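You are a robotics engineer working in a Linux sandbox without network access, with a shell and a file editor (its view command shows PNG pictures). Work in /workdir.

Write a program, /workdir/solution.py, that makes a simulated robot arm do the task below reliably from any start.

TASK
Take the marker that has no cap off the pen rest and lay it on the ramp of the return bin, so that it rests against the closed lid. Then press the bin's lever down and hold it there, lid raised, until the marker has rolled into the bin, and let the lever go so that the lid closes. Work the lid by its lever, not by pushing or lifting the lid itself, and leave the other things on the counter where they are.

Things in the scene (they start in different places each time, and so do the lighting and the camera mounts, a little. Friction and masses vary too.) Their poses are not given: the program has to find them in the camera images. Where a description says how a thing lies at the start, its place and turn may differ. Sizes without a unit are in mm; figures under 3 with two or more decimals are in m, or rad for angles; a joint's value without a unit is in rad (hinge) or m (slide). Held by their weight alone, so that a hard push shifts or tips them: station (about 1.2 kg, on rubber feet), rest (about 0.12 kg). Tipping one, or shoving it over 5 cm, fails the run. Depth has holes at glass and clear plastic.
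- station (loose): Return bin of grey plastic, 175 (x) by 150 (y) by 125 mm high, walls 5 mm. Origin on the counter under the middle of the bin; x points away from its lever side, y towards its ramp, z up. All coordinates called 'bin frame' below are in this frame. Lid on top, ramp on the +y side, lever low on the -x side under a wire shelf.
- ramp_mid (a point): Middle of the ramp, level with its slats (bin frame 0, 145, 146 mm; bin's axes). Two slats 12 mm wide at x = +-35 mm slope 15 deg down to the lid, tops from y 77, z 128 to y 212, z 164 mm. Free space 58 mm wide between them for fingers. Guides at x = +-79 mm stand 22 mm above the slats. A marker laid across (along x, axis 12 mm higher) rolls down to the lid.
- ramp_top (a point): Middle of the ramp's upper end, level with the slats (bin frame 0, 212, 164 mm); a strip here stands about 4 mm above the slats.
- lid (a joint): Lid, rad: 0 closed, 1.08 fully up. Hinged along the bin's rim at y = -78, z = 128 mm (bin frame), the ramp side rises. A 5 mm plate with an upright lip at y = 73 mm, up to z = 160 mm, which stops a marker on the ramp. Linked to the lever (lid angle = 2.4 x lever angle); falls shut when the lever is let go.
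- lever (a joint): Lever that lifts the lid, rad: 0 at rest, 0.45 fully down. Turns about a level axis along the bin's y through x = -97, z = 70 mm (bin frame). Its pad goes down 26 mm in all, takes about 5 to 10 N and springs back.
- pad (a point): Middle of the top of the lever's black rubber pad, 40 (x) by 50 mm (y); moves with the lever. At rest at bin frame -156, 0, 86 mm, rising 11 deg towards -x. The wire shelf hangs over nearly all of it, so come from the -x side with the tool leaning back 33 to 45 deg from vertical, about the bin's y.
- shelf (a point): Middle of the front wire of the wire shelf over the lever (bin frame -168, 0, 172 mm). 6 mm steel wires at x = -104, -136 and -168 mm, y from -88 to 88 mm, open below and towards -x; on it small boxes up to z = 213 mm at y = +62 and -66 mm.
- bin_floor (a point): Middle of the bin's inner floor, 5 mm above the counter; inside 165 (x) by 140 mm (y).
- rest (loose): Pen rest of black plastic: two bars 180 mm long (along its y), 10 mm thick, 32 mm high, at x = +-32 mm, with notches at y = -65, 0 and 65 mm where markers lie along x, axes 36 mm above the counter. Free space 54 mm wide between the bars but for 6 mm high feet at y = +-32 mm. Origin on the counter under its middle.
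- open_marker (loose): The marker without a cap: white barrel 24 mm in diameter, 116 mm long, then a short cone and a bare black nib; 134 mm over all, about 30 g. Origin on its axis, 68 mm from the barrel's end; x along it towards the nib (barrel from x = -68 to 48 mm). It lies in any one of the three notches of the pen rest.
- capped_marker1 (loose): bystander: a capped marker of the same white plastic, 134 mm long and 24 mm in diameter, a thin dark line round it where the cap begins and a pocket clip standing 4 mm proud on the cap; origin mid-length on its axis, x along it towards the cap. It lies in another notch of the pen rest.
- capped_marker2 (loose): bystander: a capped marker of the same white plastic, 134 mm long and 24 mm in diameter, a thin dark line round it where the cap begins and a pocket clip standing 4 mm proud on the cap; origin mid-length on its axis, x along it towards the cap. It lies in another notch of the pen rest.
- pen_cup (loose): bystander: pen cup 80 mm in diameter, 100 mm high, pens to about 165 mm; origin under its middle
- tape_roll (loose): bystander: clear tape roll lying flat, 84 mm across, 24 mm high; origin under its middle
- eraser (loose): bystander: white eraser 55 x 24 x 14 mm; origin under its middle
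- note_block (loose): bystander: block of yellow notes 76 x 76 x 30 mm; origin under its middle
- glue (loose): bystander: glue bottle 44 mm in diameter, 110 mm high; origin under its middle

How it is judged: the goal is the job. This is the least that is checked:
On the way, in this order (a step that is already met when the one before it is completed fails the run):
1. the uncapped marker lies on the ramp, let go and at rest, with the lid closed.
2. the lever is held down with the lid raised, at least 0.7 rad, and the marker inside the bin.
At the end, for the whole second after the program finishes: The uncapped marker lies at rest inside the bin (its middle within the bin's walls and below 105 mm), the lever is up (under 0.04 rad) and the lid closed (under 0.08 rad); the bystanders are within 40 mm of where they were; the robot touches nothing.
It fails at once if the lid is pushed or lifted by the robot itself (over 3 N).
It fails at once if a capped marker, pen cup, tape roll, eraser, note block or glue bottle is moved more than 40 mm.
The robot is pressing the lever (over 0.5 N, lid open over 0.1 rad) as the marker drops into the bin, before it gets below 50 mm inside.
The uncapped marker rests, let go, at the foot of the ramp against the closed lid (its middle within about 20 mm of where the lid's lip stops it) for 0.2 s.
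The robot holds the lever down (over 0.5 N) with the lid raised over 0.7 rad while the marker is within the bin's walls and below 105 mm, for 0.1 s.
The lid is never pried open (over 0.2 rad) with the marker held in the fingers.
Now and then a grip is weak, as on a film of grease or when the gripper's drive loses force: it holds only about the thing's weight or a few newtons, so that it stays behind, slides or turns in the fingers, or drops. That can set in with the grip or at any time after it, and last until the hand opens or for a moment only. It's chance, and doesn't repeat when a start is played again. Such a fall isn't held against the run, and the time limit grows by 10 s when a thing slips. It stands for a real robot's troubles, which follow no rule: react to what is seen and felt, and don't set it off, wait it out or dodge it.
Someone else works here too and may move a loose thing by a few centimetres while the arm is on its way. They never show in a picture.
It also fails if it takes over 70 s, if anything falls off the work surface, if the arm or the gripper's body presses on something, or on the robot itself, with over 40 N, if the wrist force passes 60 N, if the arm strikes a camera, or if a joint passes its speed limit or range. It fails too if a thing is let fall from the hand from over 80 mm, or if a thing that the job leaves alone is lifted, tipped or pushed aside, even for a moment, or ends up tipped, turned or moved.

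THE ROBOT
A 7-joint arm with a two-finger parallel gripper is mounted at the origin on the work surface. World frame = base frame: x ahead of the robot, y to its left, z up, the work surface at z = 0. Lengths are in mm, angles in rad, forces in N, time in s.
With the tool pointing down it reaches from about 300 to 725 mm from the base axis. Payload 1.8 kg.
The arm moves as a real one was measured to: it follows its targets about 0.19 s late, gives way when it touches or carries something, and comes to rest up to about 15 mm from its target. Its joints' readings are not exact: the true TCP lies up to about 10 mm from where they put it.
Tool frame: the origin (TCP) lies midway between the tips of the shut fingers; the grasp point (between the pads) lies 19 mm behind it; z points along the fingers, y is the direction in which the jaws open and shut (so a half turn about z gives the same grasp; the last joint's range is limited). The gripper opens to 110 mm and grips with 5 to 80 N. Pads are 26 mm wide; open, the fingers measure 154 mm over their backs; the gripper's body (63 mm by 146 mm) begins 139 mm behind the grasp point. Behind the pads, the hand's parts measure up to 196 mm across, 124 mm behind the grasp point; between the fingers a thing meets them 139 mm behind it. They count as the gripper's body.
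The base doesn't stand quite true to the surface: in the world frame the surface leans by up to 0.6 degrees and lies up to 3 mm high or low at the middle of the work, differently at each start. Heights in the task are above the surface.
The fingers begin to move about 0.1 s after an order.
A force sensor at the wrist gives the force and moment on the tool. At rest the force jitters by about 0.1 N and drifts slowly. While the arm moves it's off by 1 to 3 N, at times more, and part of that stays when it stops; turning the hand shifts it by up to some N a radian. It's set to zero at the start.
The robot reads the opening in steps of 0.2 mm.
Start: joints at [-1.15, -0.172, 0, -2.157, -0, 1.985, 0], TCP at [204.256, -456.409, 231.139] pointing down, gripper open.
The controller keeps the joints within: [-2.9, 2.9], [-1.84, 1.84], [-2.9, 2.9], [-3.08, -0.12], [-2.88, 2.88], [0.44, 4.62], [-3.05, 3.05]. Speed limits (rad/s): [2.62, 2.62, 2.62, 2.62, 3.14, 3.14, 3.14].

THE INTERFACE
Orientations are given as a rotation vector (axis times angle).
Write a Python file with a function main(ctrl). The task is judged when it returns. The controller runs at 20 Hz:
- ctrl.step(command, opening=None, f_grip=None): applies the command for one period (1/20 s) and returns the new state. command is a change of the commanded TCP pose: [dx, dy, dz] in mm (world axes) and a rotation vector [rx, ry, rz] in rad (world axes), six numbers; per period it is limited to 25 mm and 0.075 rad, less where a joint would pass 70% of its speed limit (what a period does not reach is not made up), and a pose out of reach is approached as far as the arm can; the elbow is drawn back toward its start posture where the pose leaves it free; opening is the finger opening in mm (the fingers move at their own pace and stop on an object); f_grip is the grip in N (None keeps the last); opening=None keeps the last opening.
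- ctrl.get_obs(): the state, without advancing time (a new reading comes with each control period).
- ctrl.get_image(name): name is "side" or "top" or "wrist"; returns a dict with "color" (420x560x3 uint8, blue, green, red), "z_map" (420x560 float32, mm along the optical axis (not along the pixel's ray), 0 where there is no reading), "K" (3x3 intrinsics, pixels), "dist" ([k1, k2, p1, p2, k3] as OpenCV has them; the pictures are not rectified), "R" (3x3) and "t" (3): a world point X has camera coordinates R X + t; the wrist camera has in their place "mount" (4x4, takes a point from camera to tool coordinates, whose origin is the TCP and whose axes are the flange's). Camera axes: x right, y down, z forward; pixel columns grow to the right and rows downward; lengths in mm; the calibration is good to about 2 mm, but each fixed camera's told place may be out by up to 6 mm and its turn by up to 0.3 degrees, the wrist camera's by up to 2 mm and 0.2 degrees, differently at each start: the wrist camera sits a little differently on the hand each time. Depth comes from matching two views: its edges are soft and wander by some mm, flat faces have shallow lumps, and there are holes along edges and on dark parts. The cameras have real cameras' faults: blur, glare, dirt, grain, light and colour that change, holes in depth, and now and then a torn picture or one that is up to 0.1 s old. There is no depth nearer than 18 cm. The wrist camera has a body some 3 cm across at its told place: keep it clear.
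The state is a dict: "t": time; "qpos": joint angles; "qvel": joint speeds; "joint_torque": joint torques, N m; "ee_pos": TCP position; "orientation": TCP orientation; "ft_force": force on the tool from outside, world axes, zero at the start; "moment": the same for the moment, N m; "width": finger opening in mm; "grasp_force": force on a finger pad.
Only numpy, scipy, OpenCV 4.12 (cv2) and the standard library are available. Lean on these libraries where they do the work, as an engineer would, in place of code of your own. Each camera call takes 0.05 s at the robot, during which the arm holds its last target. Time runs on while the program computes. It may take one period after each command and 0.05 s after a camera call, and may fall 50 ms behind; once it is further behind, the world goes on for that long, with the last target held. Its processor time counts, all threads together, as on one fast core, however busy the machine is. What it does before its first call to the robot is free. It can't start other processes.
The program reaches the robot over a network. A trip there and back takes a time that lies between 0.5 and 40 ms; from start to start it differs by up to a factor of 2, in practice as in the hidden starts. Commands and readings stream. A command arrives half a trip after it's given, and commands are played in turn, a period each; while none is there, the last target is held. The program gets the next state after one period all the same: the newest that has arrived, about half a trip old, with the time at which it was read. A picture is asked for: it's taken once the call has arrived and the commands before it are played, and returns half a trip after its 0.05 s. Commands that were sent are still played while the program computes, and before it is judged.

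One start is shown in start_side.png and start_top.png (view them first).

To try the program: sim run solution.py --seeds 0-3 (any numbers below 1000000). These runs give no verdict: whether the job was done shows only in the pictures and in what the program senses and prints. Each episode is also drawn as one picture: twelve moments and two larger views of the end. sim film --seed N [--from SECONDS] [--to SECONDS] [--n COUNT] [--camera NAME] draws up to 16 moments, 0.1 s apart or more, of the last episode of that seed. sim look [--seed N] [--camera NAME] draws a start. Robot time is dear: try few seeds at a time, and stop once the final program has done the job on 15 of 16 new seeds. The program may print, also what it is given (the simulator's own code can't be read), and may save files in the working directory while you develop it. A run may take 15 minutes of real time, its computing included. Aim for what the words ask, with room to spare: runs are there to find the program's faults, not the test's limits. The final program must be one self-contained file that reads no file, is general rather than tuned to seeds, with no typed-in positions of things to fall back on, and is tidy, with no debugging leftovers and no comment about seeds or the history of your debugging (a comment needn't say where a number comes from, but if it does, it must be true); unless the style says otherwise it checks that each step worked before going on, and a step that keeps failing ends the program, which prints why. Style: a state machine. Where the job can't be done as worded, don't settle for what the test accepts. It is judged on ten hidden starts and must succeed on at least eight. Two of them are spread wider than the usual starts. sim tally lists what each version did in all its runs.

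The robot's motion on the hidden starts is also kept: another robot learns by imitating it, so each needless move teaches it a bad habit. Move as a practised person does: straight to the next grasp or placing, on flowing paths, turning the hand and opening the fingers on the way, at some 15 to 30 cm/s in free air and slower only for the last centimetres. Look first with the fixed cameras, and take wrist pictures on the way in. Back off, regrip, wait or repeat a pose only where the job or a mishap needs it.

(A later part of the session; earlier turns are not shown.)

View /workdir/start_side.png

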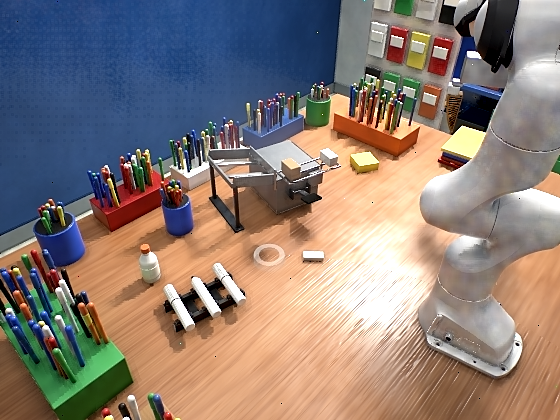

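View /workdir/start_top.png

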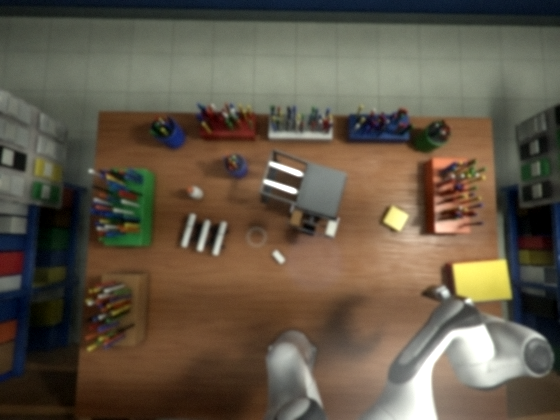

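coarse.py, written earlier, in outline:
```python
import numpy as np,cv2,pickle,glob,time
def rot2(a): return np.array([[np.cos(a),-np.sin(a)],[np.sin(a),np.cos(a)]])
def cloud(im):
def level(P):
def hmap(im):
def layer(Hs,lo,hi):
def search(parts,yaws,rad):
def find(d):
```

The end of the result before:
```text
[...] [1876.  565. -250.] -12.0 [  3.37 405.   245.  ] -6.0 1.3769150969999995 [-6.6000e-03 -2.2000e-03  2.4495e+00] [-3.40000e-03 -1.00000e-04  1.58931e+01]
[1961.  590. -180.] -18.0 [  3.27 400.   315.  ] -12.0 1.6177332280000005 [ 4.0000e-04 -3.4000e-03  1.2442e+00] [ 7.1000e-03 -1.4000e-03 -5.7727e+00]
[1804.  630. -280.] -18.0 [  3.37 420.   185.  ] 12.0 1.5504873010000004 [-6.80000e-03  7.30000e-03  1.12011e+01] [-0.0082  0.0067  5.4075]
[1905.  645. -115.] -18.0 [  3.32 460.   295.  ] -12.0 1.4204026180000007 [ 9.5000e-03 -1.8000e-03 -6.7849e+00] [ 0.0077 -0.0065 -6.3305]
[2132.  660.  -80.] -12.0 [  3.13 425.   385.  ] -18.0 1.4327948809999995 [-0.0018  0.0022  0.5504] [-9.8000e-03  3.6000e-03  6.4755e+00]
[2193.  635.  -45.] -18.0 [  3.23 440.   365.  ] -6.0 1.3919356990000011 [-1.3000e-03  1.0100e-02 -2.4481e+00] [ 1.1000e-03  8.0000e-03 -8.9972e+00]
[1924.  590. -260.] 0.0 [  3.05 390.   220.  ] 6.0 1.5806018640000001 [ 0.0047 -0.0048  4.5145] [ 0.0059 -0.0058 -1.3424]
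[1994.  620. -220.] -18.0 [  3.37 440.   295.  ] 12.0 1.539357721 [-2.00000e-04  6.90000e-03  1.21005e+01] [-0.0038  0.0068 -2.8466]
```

```bash
cd /workdir; (sed '/^if __name__/,$d' coarse.py; cat <<'E'
from scipy.spatial.transform import Rotation as Rot
def RR(p): return Rot.from_euler('ZYX',[p[3],-p[4],np.pi])
def main(ctrl):
    d={n:ctrl.get_image(n) for n in("top","side")}
    st,re=find(d);o=ctrl.get_obs();log=[];pics=[]
    e=Rot.from_rotvec(o['orientation']).as_euler('ZYX')
    cur=np.r_[o['ee_pos'],e[0],0]
    def pic(tag,n='wrist'):
        a=ctrl.get_obs();im=ctrl.get_image(n);pics.append((tag,im,a,ctrl.get_obs()))
    def go(g,T,op=None,hold=0.6,shots=(),tag=''):
        nonlocal cur
        s0=cur.copy();g=np.array(g,float);n=int(T*20)
        for i in range(1,n+1+int(hold*20)):
            u=min(i/n,1);p=s0+(g-s0)*u**3*(10-15*u+6*u*u)
            o=ctrl.step(np.r_[p[:3]-cur[:3],(RR(p)*RR(cur).inv()).as_rotvec()],opening=op);cur=p;log.append((p,o))
            if i in shots: pic(tag+'mv')
        if hold: 
            pic(tag);print(tag,(o['ee_pos']-g[:3]).round(1),(Rot.from_rotvec(o['orientation'])*RR(g).inv()).as_rotvec().round(3),o['qpos'].round(2),o['ft_force'].round(1))
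    S=lambda x,y,z,l=0:np.r_[np.array(st[1:3])+rot2(st[3])@[x,y],z,st[3],l]
    go([re[1],re[2],230,re[3],0],3.5,44,shots=(30,40,46,52),tag='r230')
    go([re[1],re[2],130,re[3],0],1,shots=(8,),tag='r130')
    go([re[1],re[2],75,re[3],0],.6,tag='r75')
    go([re[1],re[2],250,re[3],0],1,hold=0)
    go(S(0,135,250),2,tag='s250',shots=(25,))
    go(S(0,135,200),.6,tag='s200')
    go(S(0,135,250),.6,hold=0)
    go(S(-225,0,240,.4),2,0,tag='l240')
    go(S(-205,0,165,.61),1,tag='l165')
    go(S(-170,0,118,.61),.8,tag='l118');pic('side','side')
    pickle.dump(dict(d=d,log=log,pics=pics,st=st,re=re),open('/workdir/data/e_%d_%d.pkl'%st[1:3],'wb'))
E
) > ex.py; sim run ex.py --seeds 6-7
```

```text
seed 6: ran (20.84 s, 0.58 s of it while the program computed)
  peaks (forces smoothed over 0.04 s; joint_speed as a share of its limit): {'wrist_N': 2.81, 'joint_speed': 0.61}
  printed:
    r230 [-7.9 -2.1 -2.4] [0.008 0.014 0.007] [ 0.07 -0.3   0.43 -2.26  0.15  1.98  0.42] [-3.3 -0.7  0.2]
    r130 [-4.1  1.4 -0.7] [0.01  0.022 0.007] [ 0.27 -0.15  0.27 -2.39  0.07  2.24  0.48] [-3.  -0.4  0. ]
    r75 [-4.7  0.5 -2.3] [0.009 0.023 0.006] [ 0.36 -0.04  0.18 -2.45  0.04  2.39  0.51] [-3.2 -0.4  0.1]
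    s250 [-1.4 -3.2 -3.7] [-0.023 -0.008 -0.006] [ 0.01  0.13 -0.22 -1.77  0.01  1.9   0.01] [-2.3 -0.1  0.1]
    s200 [-2.2 -2.7 -3.4] [-0.016  0.018 -0.005] [-0.06  0.18 -0.14 -1.82  0.01  1.98  0.01] [-2.9 -0.1 -0.4]
    l240 [ 1.1  3.9 -1.8] [ 0.022  0.016 -0.006] [-0.39 -0.9  -0.23 -2.83 -0.05  2.3  -0.33] [-2.1 -0.6 -0.6]
    l165 [-3.4 -3.3  7.7] [0.009 0.053 0.01 ] [-0.21 -0.94 -0.67 -3.06 -0.56  2.69 -0.13] [-2.1 -0.4 -1. ]
    l118 [-6.5  2.6  8.5] [0.01 0.04 0.01] [-0.12 -0.63 -0.74 -3.05 -0.58  3.01 -0.09] [-1.4 -0.3 -0.3]
seed 7: ran (20.64 s, 0.41 s of it while the program computed)
  peaks (forces smoothed over 0.04 s; joint_speed as a share of its limit): {'wrist_N': 2.93, 'joint_speed': 0.51}
  printed:
    r230 [-3.2  0.6 -3.5] [0.018 0.002 0.007] [ 0.13  0.01  0.48 -1.97  0.01  1.98  0.39] [-2.   0.9  0.4]
    r130 [-3.5  0.4 -2.8] [0.006 0.023 0.008] [ 0.35  0.12  0.27 -2.08 -0.02  2.19  0.41] [-1.9  0.6  1. ]
    r75 [-4.1 -0.3 -3.4] [0.005 0.022 0.006] [ 0.44  0.2   0.17 -2.14 -0.02  2.32  0.41] [-1.8  0.8  0.6]
    s250 [-1.5 -2.9 -3.1] [-0.018 -0.01  -0.005] [ 0.11  0.44 -0.13 -1.33  0.04  1.77  0.2 ] [-1.1  0.2 -0.2]
    s200 [-1.3  0.5 -4.2] [-0.002  0.014 -0.002] [ 0.07  0.47 -0.08 -1.39  0.04  1.85  0.2 ] [-1.   1.3 -0.1]
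    l240 [ 0.8  4.6 -3. ] [ 0.019  0.02  -0.01 ] [-0.09 -0.69 -0.08 -2.73 -0.09  2.42  0.12] [-1.8  1.3  0.2]
    l165 [-2.3  4.  -3. ] [0.016 0.014 0.001] [-0.17 -0.6  -0.03 -3.03 -0.11  3.03  0.11] [-1.9  1.  -0.3]
    l118 [-6.4  1.2 -3.5] [-0.     0.015  0.005] [-0.26 -0.3   0.06 -2.97 -0.11  3.27  0.11] [-1.8  0.6 -0.6]
seed 6 drawn, picture: /workdir/pics/film_13_6.png
seed 7 drawn, picture: /workdir/pics/film_13_7.png
2 run
```

View /workdir/pics/film_13_6.png

```bash
cd /workdir; ls data/e_*; cat > show.py <<'E'
import cv2,numpy as np,pickle,glob,sys
d=pickle.load(open(sys.argv[1],'rb'))
ims=[];zs=[]
for tag,im,a,b in d['pics']:
    c=im['color'].copy();cv2.putText(c,tag+' %.2f %.2f'%(a['t'],b['t']),(5,20),0,.6,(0,255,0),2);ims.append(c)
    z=im['z_map'];c=cv2.applyColorMap(np.clip((z-170)/(np.percentile(z,95)-160)*255,0,255).astype('uint8'),cv2.COLORMAP_TURBO);c[z==0]=0;zs.append(c)
for n,l in(('v',ims),('z',zs)):
    while len(l)%4:l.append(l[0]*0)
    cv2.imwrite(n+'.png',np.vstack([np.hstack(l[i:i+4]) for i in range(0,len(l),4)]))
E
python3 show.py $(ls data/e_* | head -1)
```

View /workdir/v.png

View /workdir/z.png

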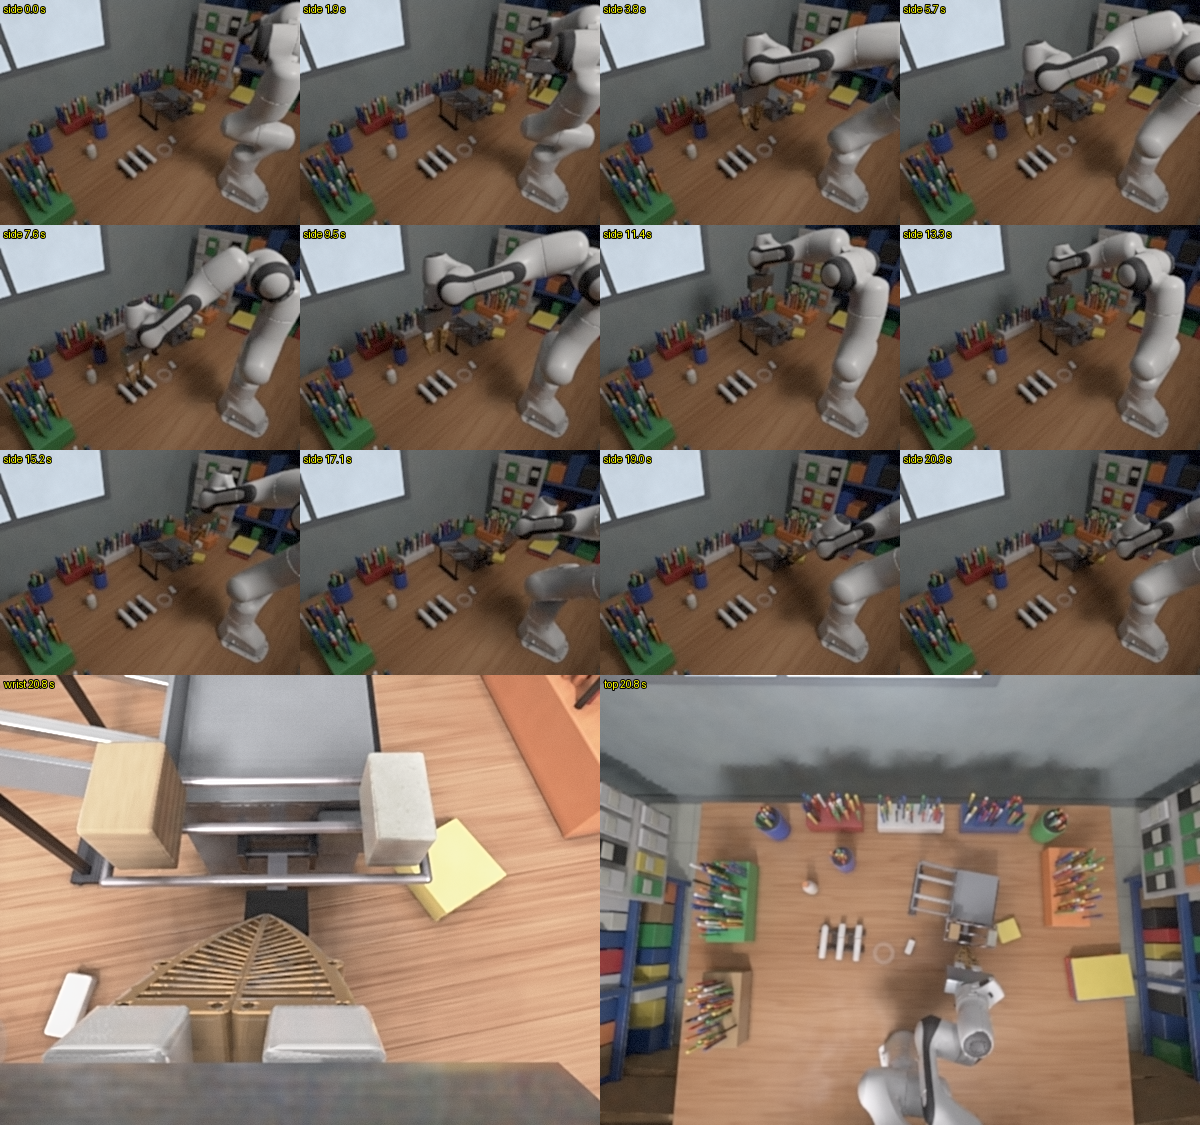

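```text
data/e_565_-250.pkl
data/e_665_-130.pkl
```

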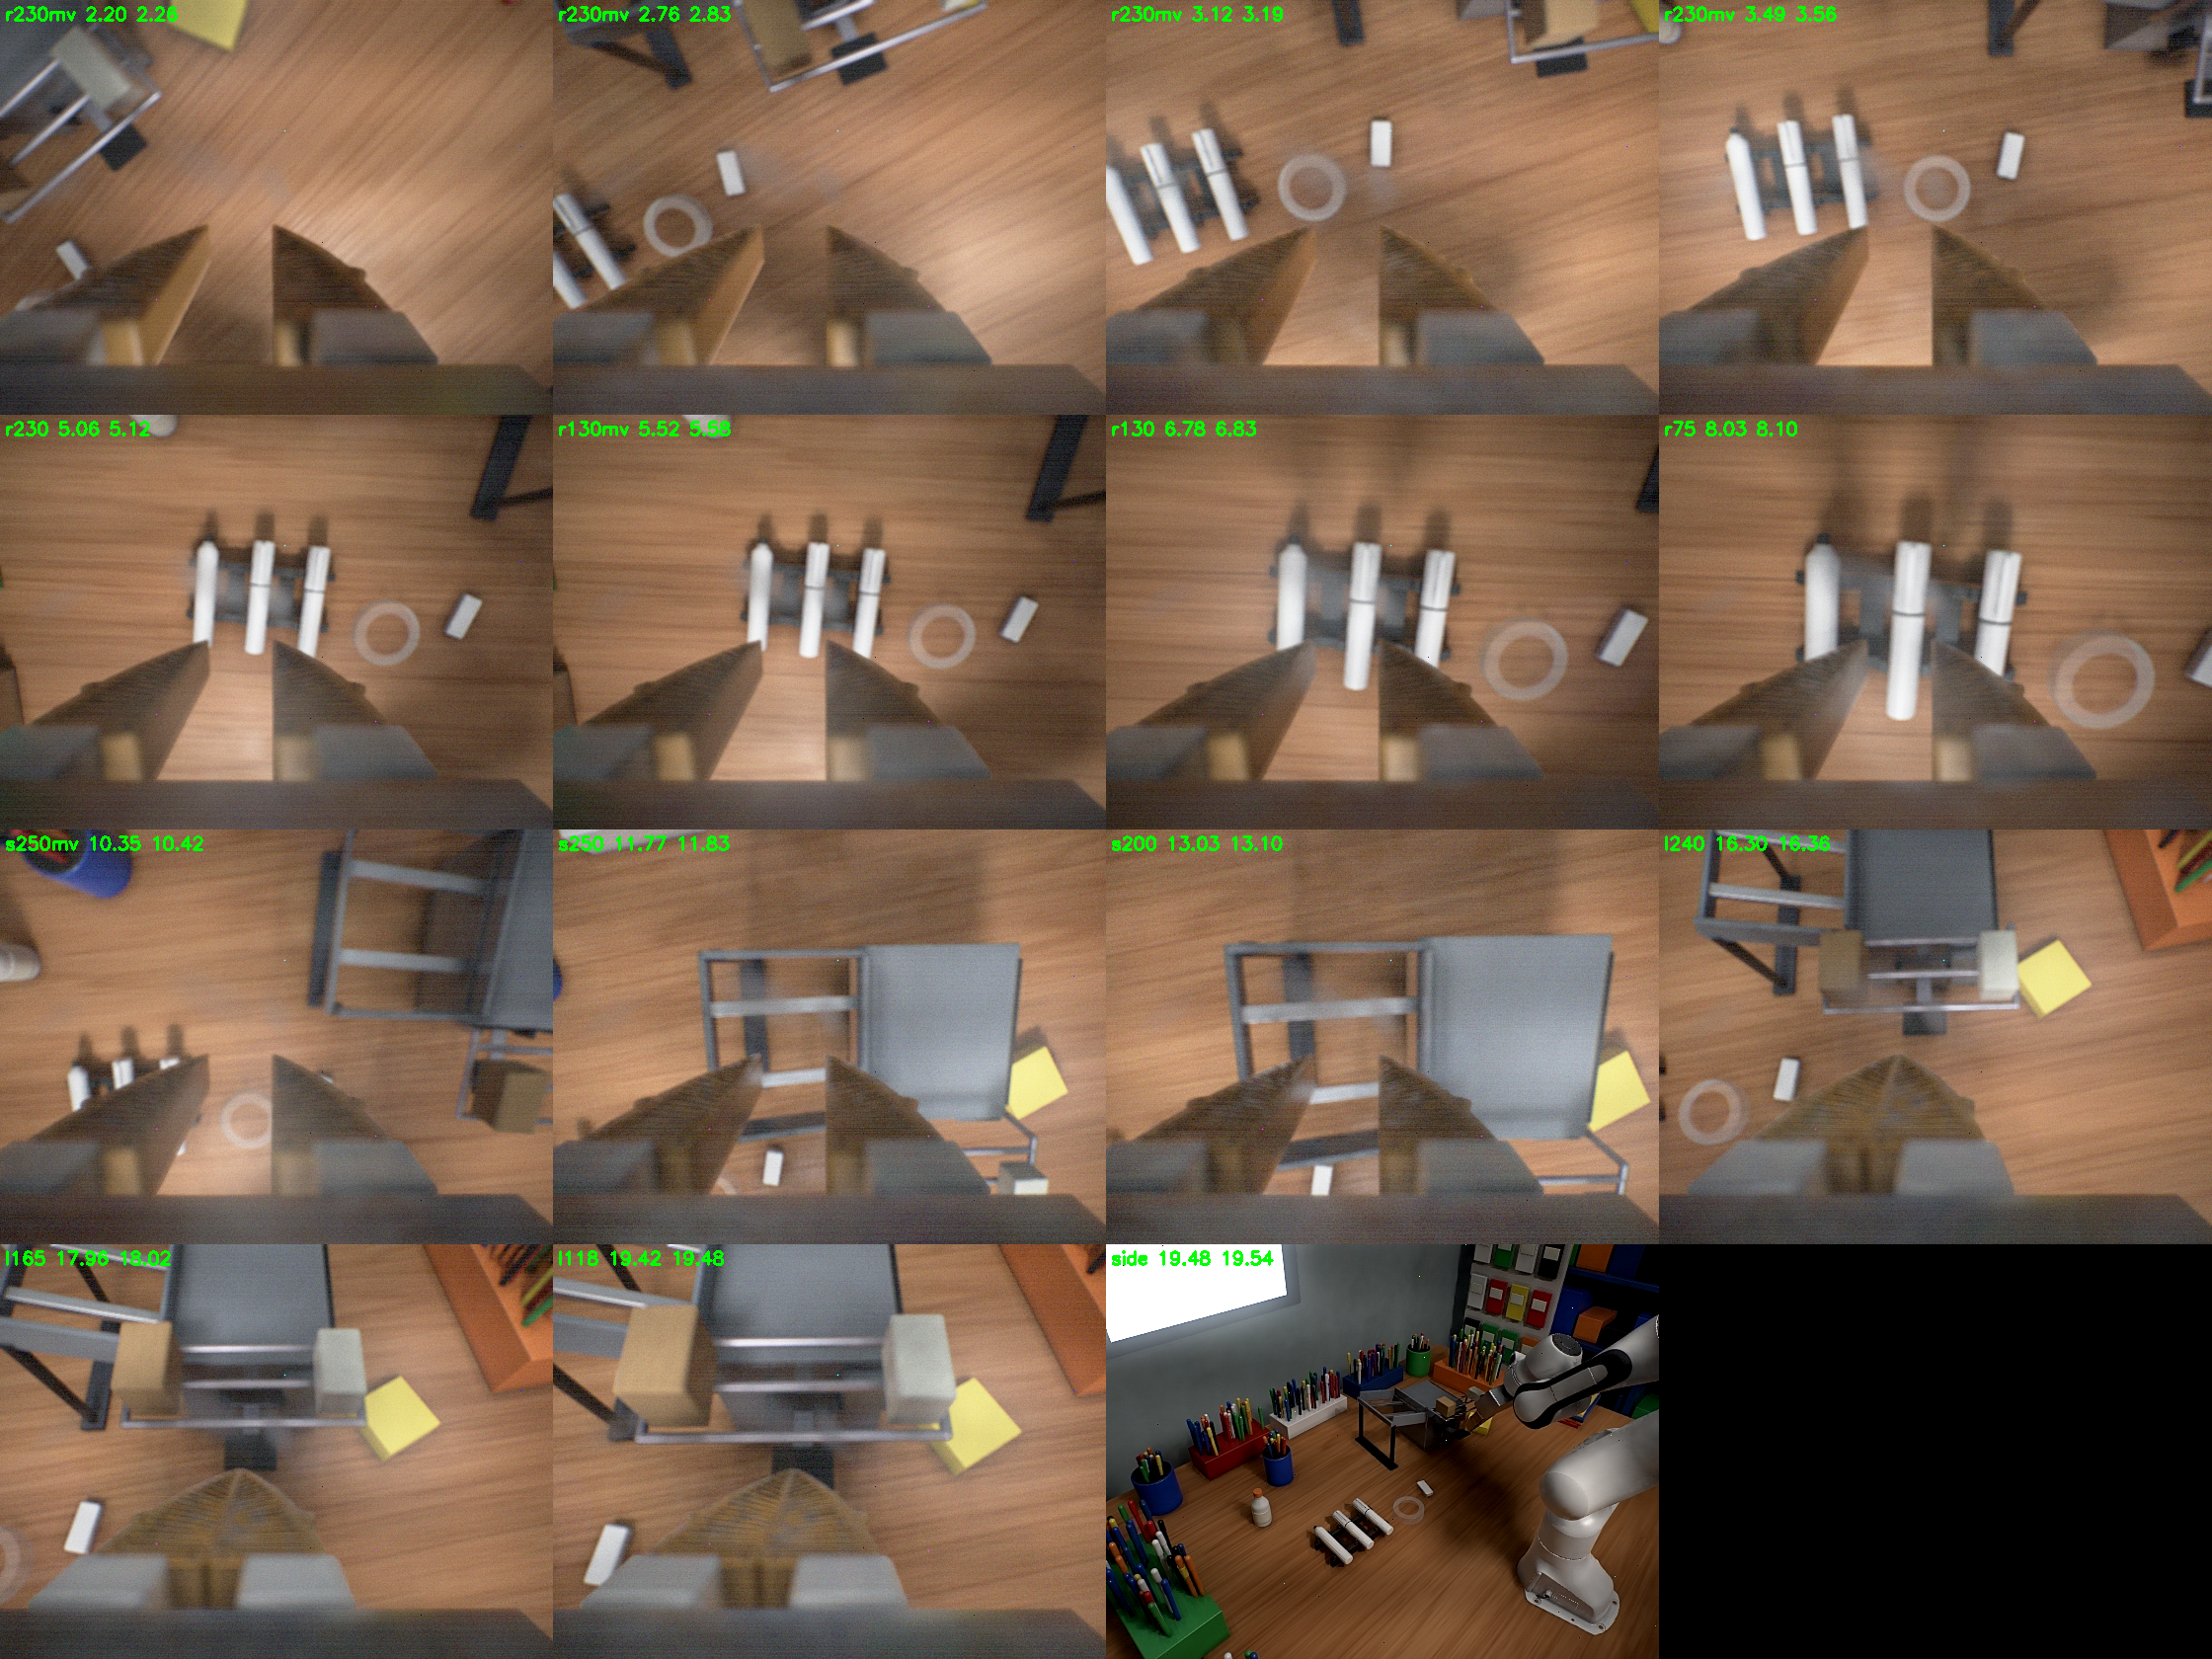

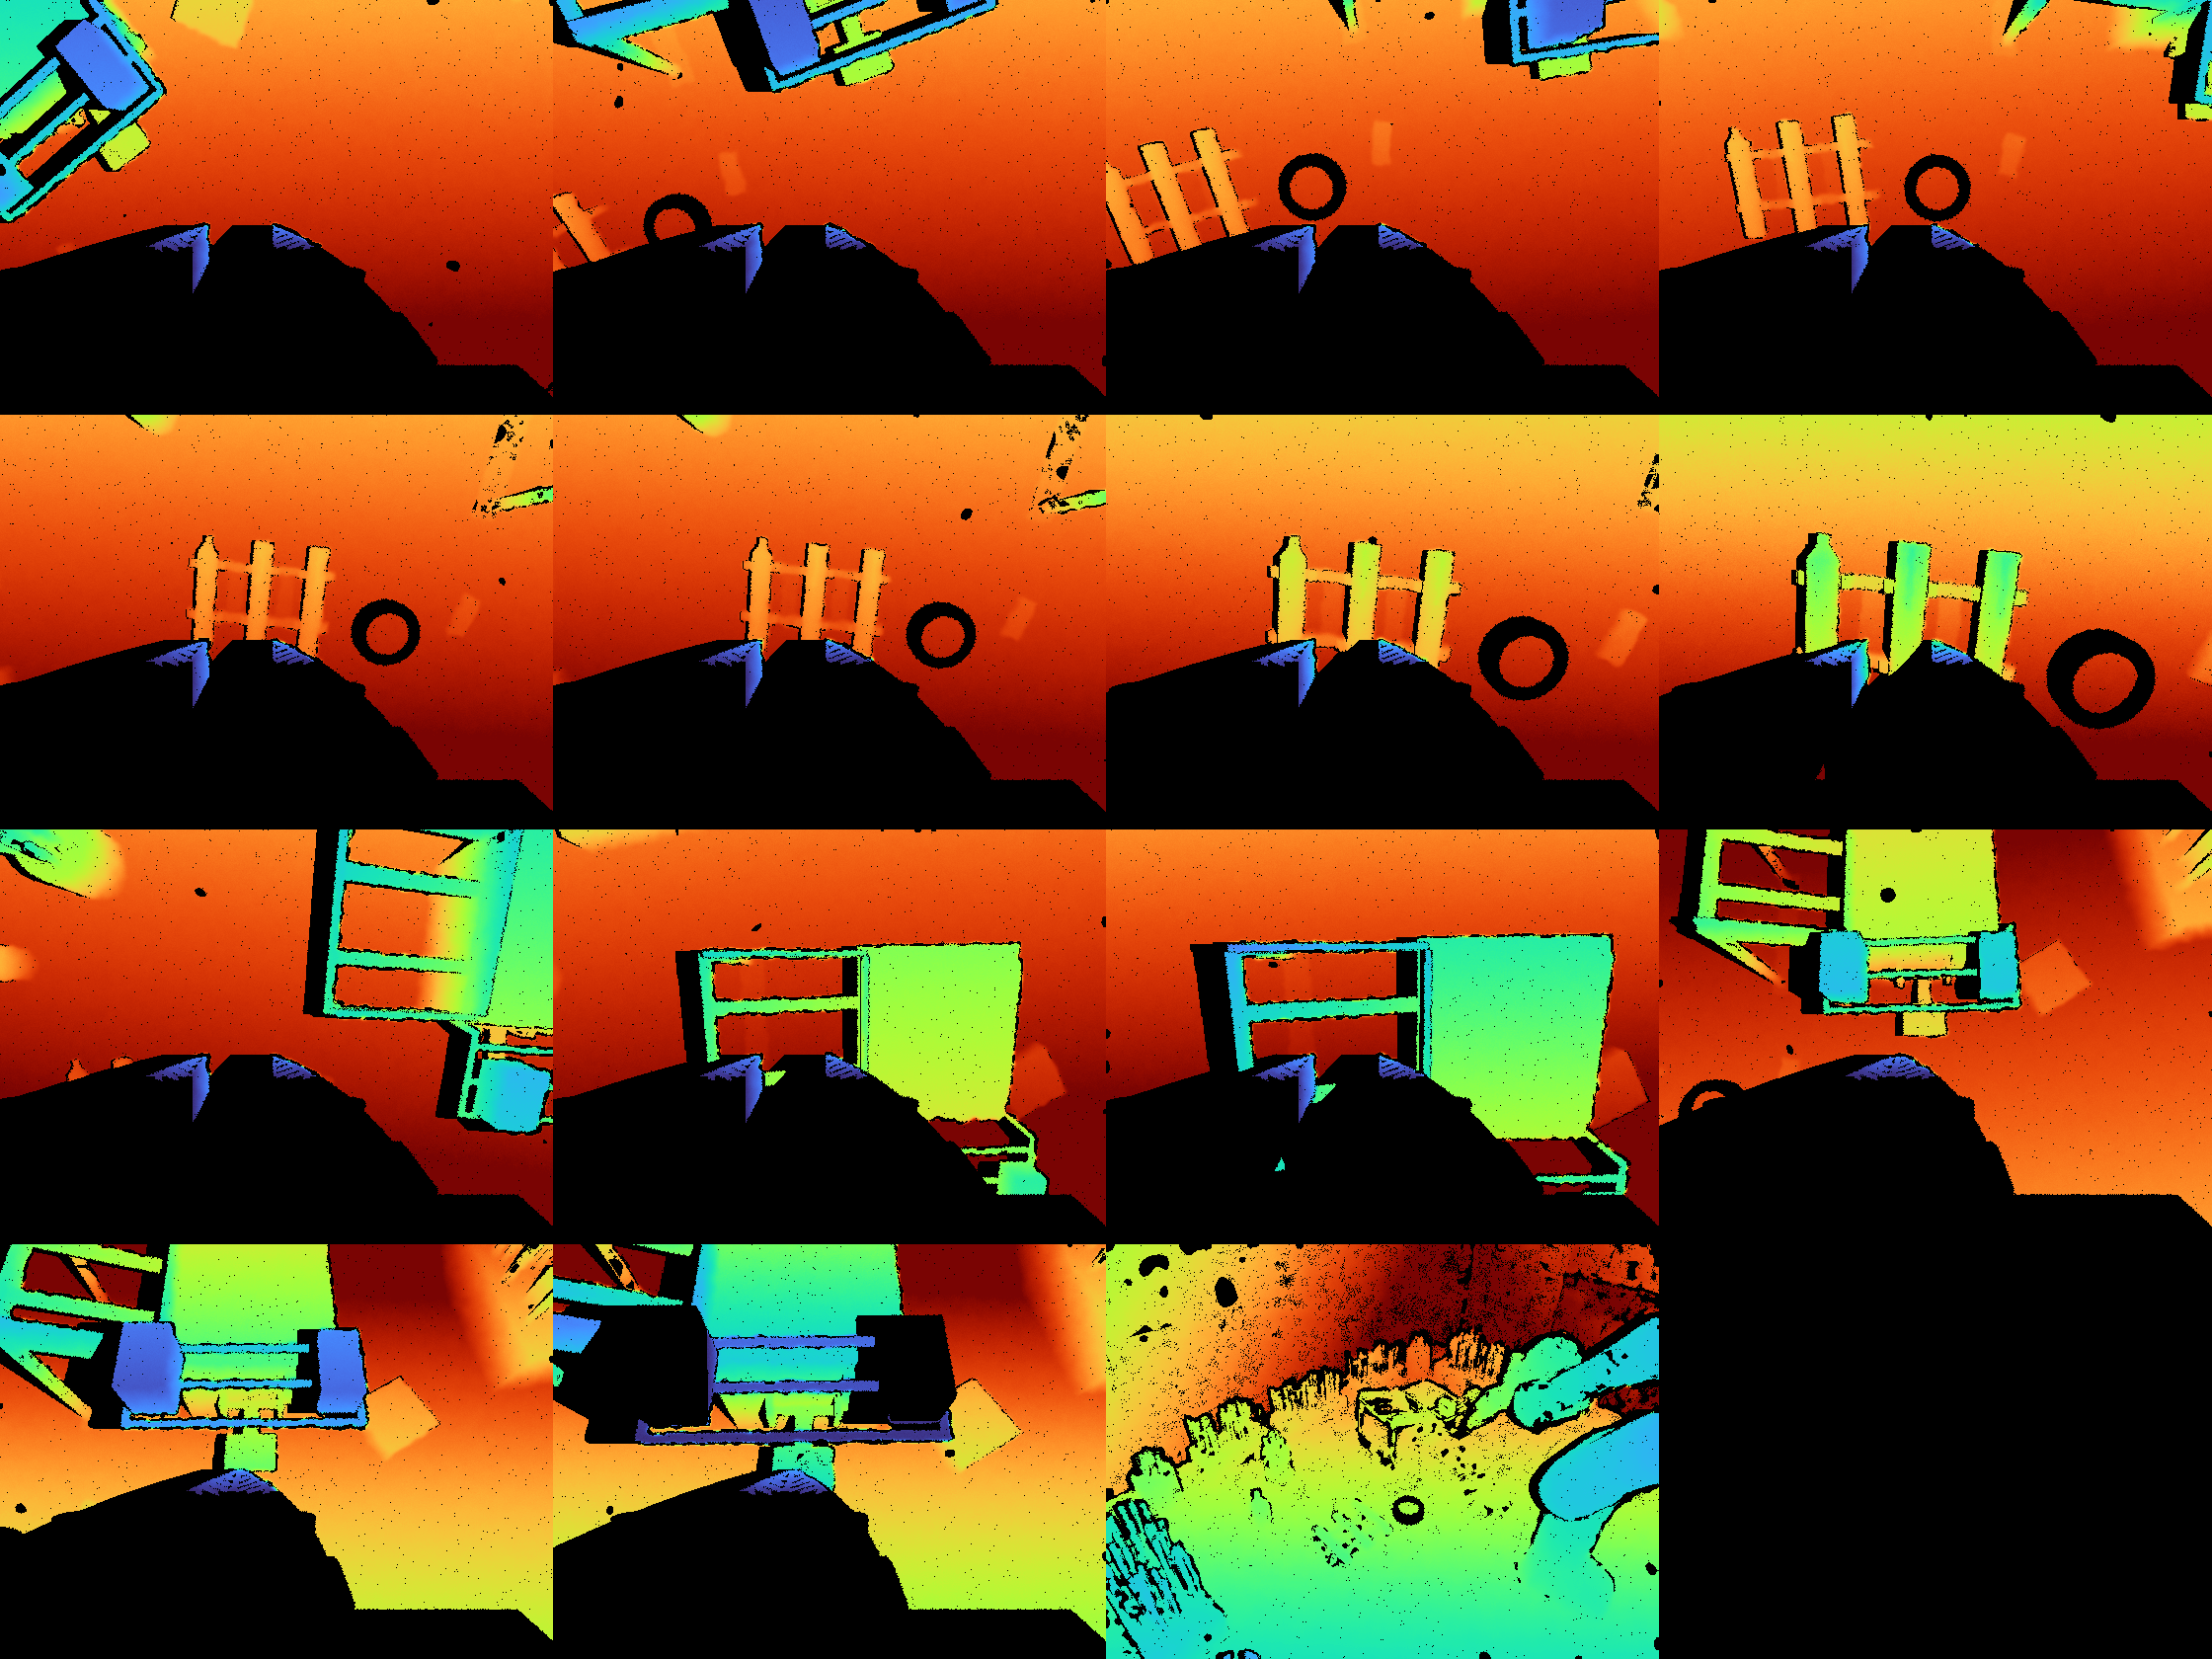

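```bash
cd /workdir; cat > an.py <<'E'
import cv2,numpy as np,pickle,glob,sys
from scipy.spatial.transform import Rotation as Rot
from coarse import rot2
def wcloud(im,o):
    z=im['z_map'];v,u=np.nonzero(z>0)
    r=cv2.undistortPoints(np.c_[u,v].astype('f')[:,None],im['K'],im['dist'])[:,0]
    P=np.c_[r,np.ones(len(r))]*z[v,u,None];T=P@im['mount'][:3,:3].T+im['mount'][:3,3]
    k=~((T[:,2]<4)&(abs(T[:,0])<20)&(abs(T[:,1])<70))
    return Rot.from_rotvec(o['orientation']).apply(T[k])+o['ee_pos'],im['color'][v,u][k],T[~k]
if __name__=='__main__':
  d=pickle.load(open('data/e_665_-130.pkl','rb'));st=d['st']
  im_=np.zeros((1500,2000,3),'uint8')
  for tag,im,a,b in d['pics']:
    if tag in('s250','s200','l240','l165'):
        P,c,T=wcloud(im,b);P[:,:2]=(P[:,:2]-st[1:3])@rot2(st[3])
        m=(P[:,0]>-200)&(P[:,0]<110)&(P[:,1]>-110)&(P[:,1]<240)&(P[:,2]>10);P=P[m]
        col={'s250':(255,80,80),'s200':(80,255,80),'l240':(80,80,255),'l165':(0,255,255)}[tag]
        for (ox,oy,i,j) in((750,350,1,0),(750,1490,1,2),(1600,740,0,2)):
            sg=-1 if i==1 else 1
            im_[np.clip(oy-3*P[:,j],0,1499).astype(int),np.clip(ox+sg*3*P[:,i],0,1999).astype(int)]=col
  cv2.imwrite('v.png',im_)
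  for f in glob.glob('data/e_*'):
    d=pickle.load(open(f,'rb'))
    for tag,im,a,b in d['pics'][:-1]:
        P,c,T=wcloud(im,b);from coarse import level
        cc=level(P);print(tag,cc.round(4),(cc@[*b['ee_pos'][:2],1]).round(1),np.percentile(T,[1,99],axis=0).round(1).T.tolist())
  for p,o in d['log'][60:150:2]: print(round(o['t'],2),p[:3].round(1),(o['ee_pos']-p[:3]).round(1),o['ft_force'].round(1),round(o['width'],1))
E
python3 an.py
```

View /workdir/v.png

```text
r230mv [-0.0092 -0.0129  7.7033] 8.5 [[-12.1, 12.2], [-41.6, 42.5], [-50.1, -3.3]]
r230mv [ 3.0000e-04 -1.7500e-02  6.4849e+00] 7.7 [[-12.4, 12.2], [-41.9, 42.5], [-49.8, -1.9]]
r230mv [ 4.0000e-03 -1.4200e-02  7.7697e+00] 8.6 [[-12.0, 12.2], [-41.9, 43.5], [-49.5, -1.4]]
r230mv [ 5.1000e-03 -5.7000e-03  7.1825e+00] 8.3 [[-12.1, 12.2], [-41.8, 44.0], [-50.2, -2.0]]
r230 [ 7.2000e-03 -6.2000e-03  7.2253e+00] 8.6 [[-12.0, 12.1], [-42.1, 43.0], [-49.6, -1.2]]
r130mv [ 0.0084 -0.0048  3.2081] 5.4 [[-11.9, 12.1], [-41.7, 43.5], [-50.2, -1.3]]
r130 [ 6.700e-03 -3.200e-03  7.158e+00] 9.1 [[-11.9, 12.1], [-41.7, 46.0], [-49.6, -0.2]]
r75 [ 6.0000e-03 -1.3000e-03  7.1126e+00] 9.2 [[-12.4, 12.3], [-41.1, 43.6], [-49.7, -0.2]]
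s250mv [ 0.0059 -0.0088  5.2984] 8.1 [[-12.4, 12.2], [-42.0, 43.7], [-50.0, -3.3]]
s250 [ 9.0000e-04 -1.0900e-02  6.2924e+00] 8.2 [[-12.3, 12.3], [-42.1, 42.7], [-50.5, -1.8]]
s200 [ 5.0000e-04 -1.2000e-02  6.6338e+00] 8.4 [[-13.3, 12.3], [-42.3, 44.7], [-49.6, -2.4]]
l240 [-2.500e-03 -2.000e-03  7.756e+00] 7.3 [[5.1, 12.5], [-21.1, 21.5], [-48.6, -2.7]]
l165 [2.100e-03 5.100e-03 7.614e+00] 7.3 [[5.1, 12.5], [-20.9, 22.0], [-48.7, -4.1]]
l118 [3.6000e-03 7.9000e-03 7.6326e+00] 7.4 [[8.9, 12.5], [-20.6, 21.5], [-48.6, -2.1]]
r230mv [ 2.0000e-03 -7.4000e-03  2.6984e+00] 5.0 [[-11.9, 12.8], [-42.0, 42.9], [-52.0, -2.5]]
r230mv [ 0.0075 -0.0108  2.5838] 5.4 [[-11.6, 12.8], [-42.2, 42.6], [-51.5, -3.7]]
r230mv [ 0.0174 -0.0051  2.1948] 8.3 [[-11.7, 12.9], [-42.1, 42.9], [-51.7, -2.5]]
r230mv [ 0.0162 -0.004   3.2365] 9.1 [[-11.6, 12.8], [-42.3, 43.2], [-51.9, -1.7]]
r230 [ 2.090e-02 -9.000e-04  1.691e+00] 10.9 [[-11.7, 12.8], [-41.8, 42.9], [-51.4, -2.2]]
r130mv [ 0.0176 -0.0021  0.6773] 8.0 [[-12.3, 12.9], [-41.7, 43.7], [-51.0, -1.9]]
r130 [2.0400e-02 4.0000e-04 1.1373e+00] 10.6 [[-11.6, 12.9], [-42.1, 43.4], [-51.2, -1.8]]
r75 [0.0192 0.0024 1.0026] 10.5 [[-12.6, 12.9], [-42.7, 44.1], [-51.1, -1.9]]
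s250mv [ 0.0174 -0.0028  1.3065] 11.4 [[-11.9, 12.9], [-42.1, 43.7], [-51.6, -2.3]]
s250 [ 0.0149 -0.0058  1.5338] 11.8 [[-11.4, 13.0], [-41.7, 43.4], [-51.6, -3.3]]
s200 [ 0.0144 -0.0067  1.6258] 11.5 [[-11.9, 12.9], [-42.2, 43.0], [-51.4, -2.8]]
l240 [0.0142 0.0051 1.6167] 7.5 [[7.9, 12.9], [-21.7, 22.0], [-49.6, -4.1]]
l165 [0.0157 0.014  0.9077] 7.0 [[8.4, 13.3], [-21.6, 22.2], [-49.6, -2.0]]
l118 [0.0157 0.0157 0.746 ] 7.0 [[8.5, 12.9], [-21.1, 22.6], [-49.6, -2.4]]
3.84 [455.6 311.4 230. ] [-18.6 -32.3   0.6] [-2.4  0.4  0.6] 44.0
3.94 [457.8 318.3 230. ] [-15.8 -23.6   0.1] [-1.7  0.3  0.6] 44.0
4.04 [459.2 322.4 230. ] [-13.  -15.2  -0.8] [-1.   2.2 -0.9] 44.0
4.14 [459.8 324.4 230. ] [-10.1  -8.6  -1.8] [-2.7  0.3  0.2] 44.0
4.24 [460. 325. 230.] [-7.3 -3.9 -2.7] [-2.   0.6 -0.1] 44.0
4.34 [460. 325. 230.] [-5.2 -1.3 -3.4] [-2.   0.8 -0.2] 44.0
4.44 [460. 325. 230.] [-4.  -0.2 -3.8] [-1.3  0.7 -0.3] 44.0
4.54 [460. 325. 230.] [-3.4  0.2 -3.8] [-2.1  0.6  0.1] 44.0
4.64 [460. 325. 230.] [-3.2  0.3 -3.6] [-2.1  1.   0.2] 44.0
4.74 [460. 325. 230.] [-3.2  0.5 -3.5] [-2.   1.1  0. ] 44.0
4.84 [460. 325. 230.] [-3.2  0.6 -3.5] [-2.1  1.   0.3] 44.0
5.01 [460.  325.  229.9] [-3.2  0.6 -3.4] [-2.1  0.8  0.3] 44.0
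5.11 [460.  325.  227.3] [-3.2  0.6 -0.9] [-1.9  0.9  0.2] 44.0
5.21 [460.  325.  219.6] [-3.2  0.6  6.7] [-1.9  0.8  0.4] 44.0
5.31 [460.  325.  206.5] [-3.5  0.5 18.6] [-2.4  0.3  0.4] 44.0
5.47 [460.  325.  189.3] [-4.   0.4 26.4] [-1.4  1.3  0.8] 44.0
5.57 [460.  325.  170.7] [-4.   0.5 34.1] [-1.8  1.3  0.2] 44.0
5.67 [460.  325.  153.5] [-3.1  0.9 37.6] [-1.3  0.2  0.2] 44.0
5.77 [460.  325.  140.4] [-2.8  1.  33.8] [-2.9  0.4  0.7] 44.0
5.87 [460.  325.  132.7] [-3.2  0.7 23.7] [-2.1  0.8  0.4] 44.0
5.97 [460.  325.  130.1] [-4.1  0.5 11.2] [-2.3  0.3 -1.1] 44.0
6.07 [460. 325. 130.] [-4.8  0.4  1.7] [-2.2  1.1 -1.3] 44.0
6.17 [460. 325. 130.] [-4.8  0.5 -2. ] [-1.8  1.  -0.7] 44.0
6.27 [460. 325. 130.] [-4.3  0.7 -2.3] [-1.9  0.9  0.3] 44.0
6.37 [460. 325. 130.] [-4.   0.7 -2.4] [-2.   1.1  0.4] 44.0
6.47 [460. 325. 130.] [-3.8  0.7 -2.6] [-2.   0.7  0.6] 44.0
6.57 [460. 325. 130.] [-3.6  0.5 -2.7] [-2.1  0.8  0.3] 44.0
6.72 [460.  325.  129.7] [-3.3  0.1 -2.7] [-1.6  1.1  0.4] 44.0
6.83 [460.  325.  124.3] [-3.2  0.   2.6] [-1.9  0.9  0.3] 44.0
6.92 [460.  325.  110.9] [-2.8 -0.  15.9] [-1.9  0.5  0.7] 44.0
7.03 [460.  325.   94.1] [-2.   0.3 30.3] [-2.1  1.1  1.9] 44.0
7.12 [460.  325.   80.7] [-1.9  0.6 34.9] [-2.5  1.1  1.5] 44.0
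7.22 [460.  325.   75.3] [-2.7  0.5 25.8] [-2.3  0.4  1.3] 44.0
7.33 [460. 325.  75.] [-4.1 -0.1 10.8] [-1.8  1.5 -1. ] 44.0
7.42 [460. 325.  75.] [-5.1 -0.4  0.7] [-1.9  0.4 -1.3] 44.0
7.53 [460. 325.  75.] [-5.  -0.4 -3. ] [-2.   0.8 -0.5] 44.0
7.62 [460. 325.  75.] [-4.5 -0.2 -3.2] [-1.5  1.  -0.1] 44.0
7.72 [460. 325.  75.] [-4.3 -0.2 -3.2] [-2.   0.9  0.2] 44.0
7.83 [460. 325.  75.] [-4.1 -0.2 -3.3] [-1.8  1.2  0. ] 44.0
7.98 [460.  325.   75.2] [-3.9 -0.6 -3.7] [-1.9  0.6  0.1] 44.0
8.08 [460.  325.   79.7] [-3.8 -0.7 -8.2] [-1.8  0.7  0.5] 44.0
8.18 [460.  325.   93.1] [ -3.6  -0.9 -21.6] [-2.1  0.6 -0.7] 44.0
8.28 [460.  325.  116.2] [ -2.2  -0.3 -42.3] [-1.9  0.1 -1.3] 44.0
8.38 [460.  325.  146.2] [  0.6   0.8 -63.2] [-2.1  0.9 -2.9] 44.0
8.48 [460.  325.  178.8] [  2.7   0.7 -76.5] [-2.1  1.6 -2.6] 44.0
```

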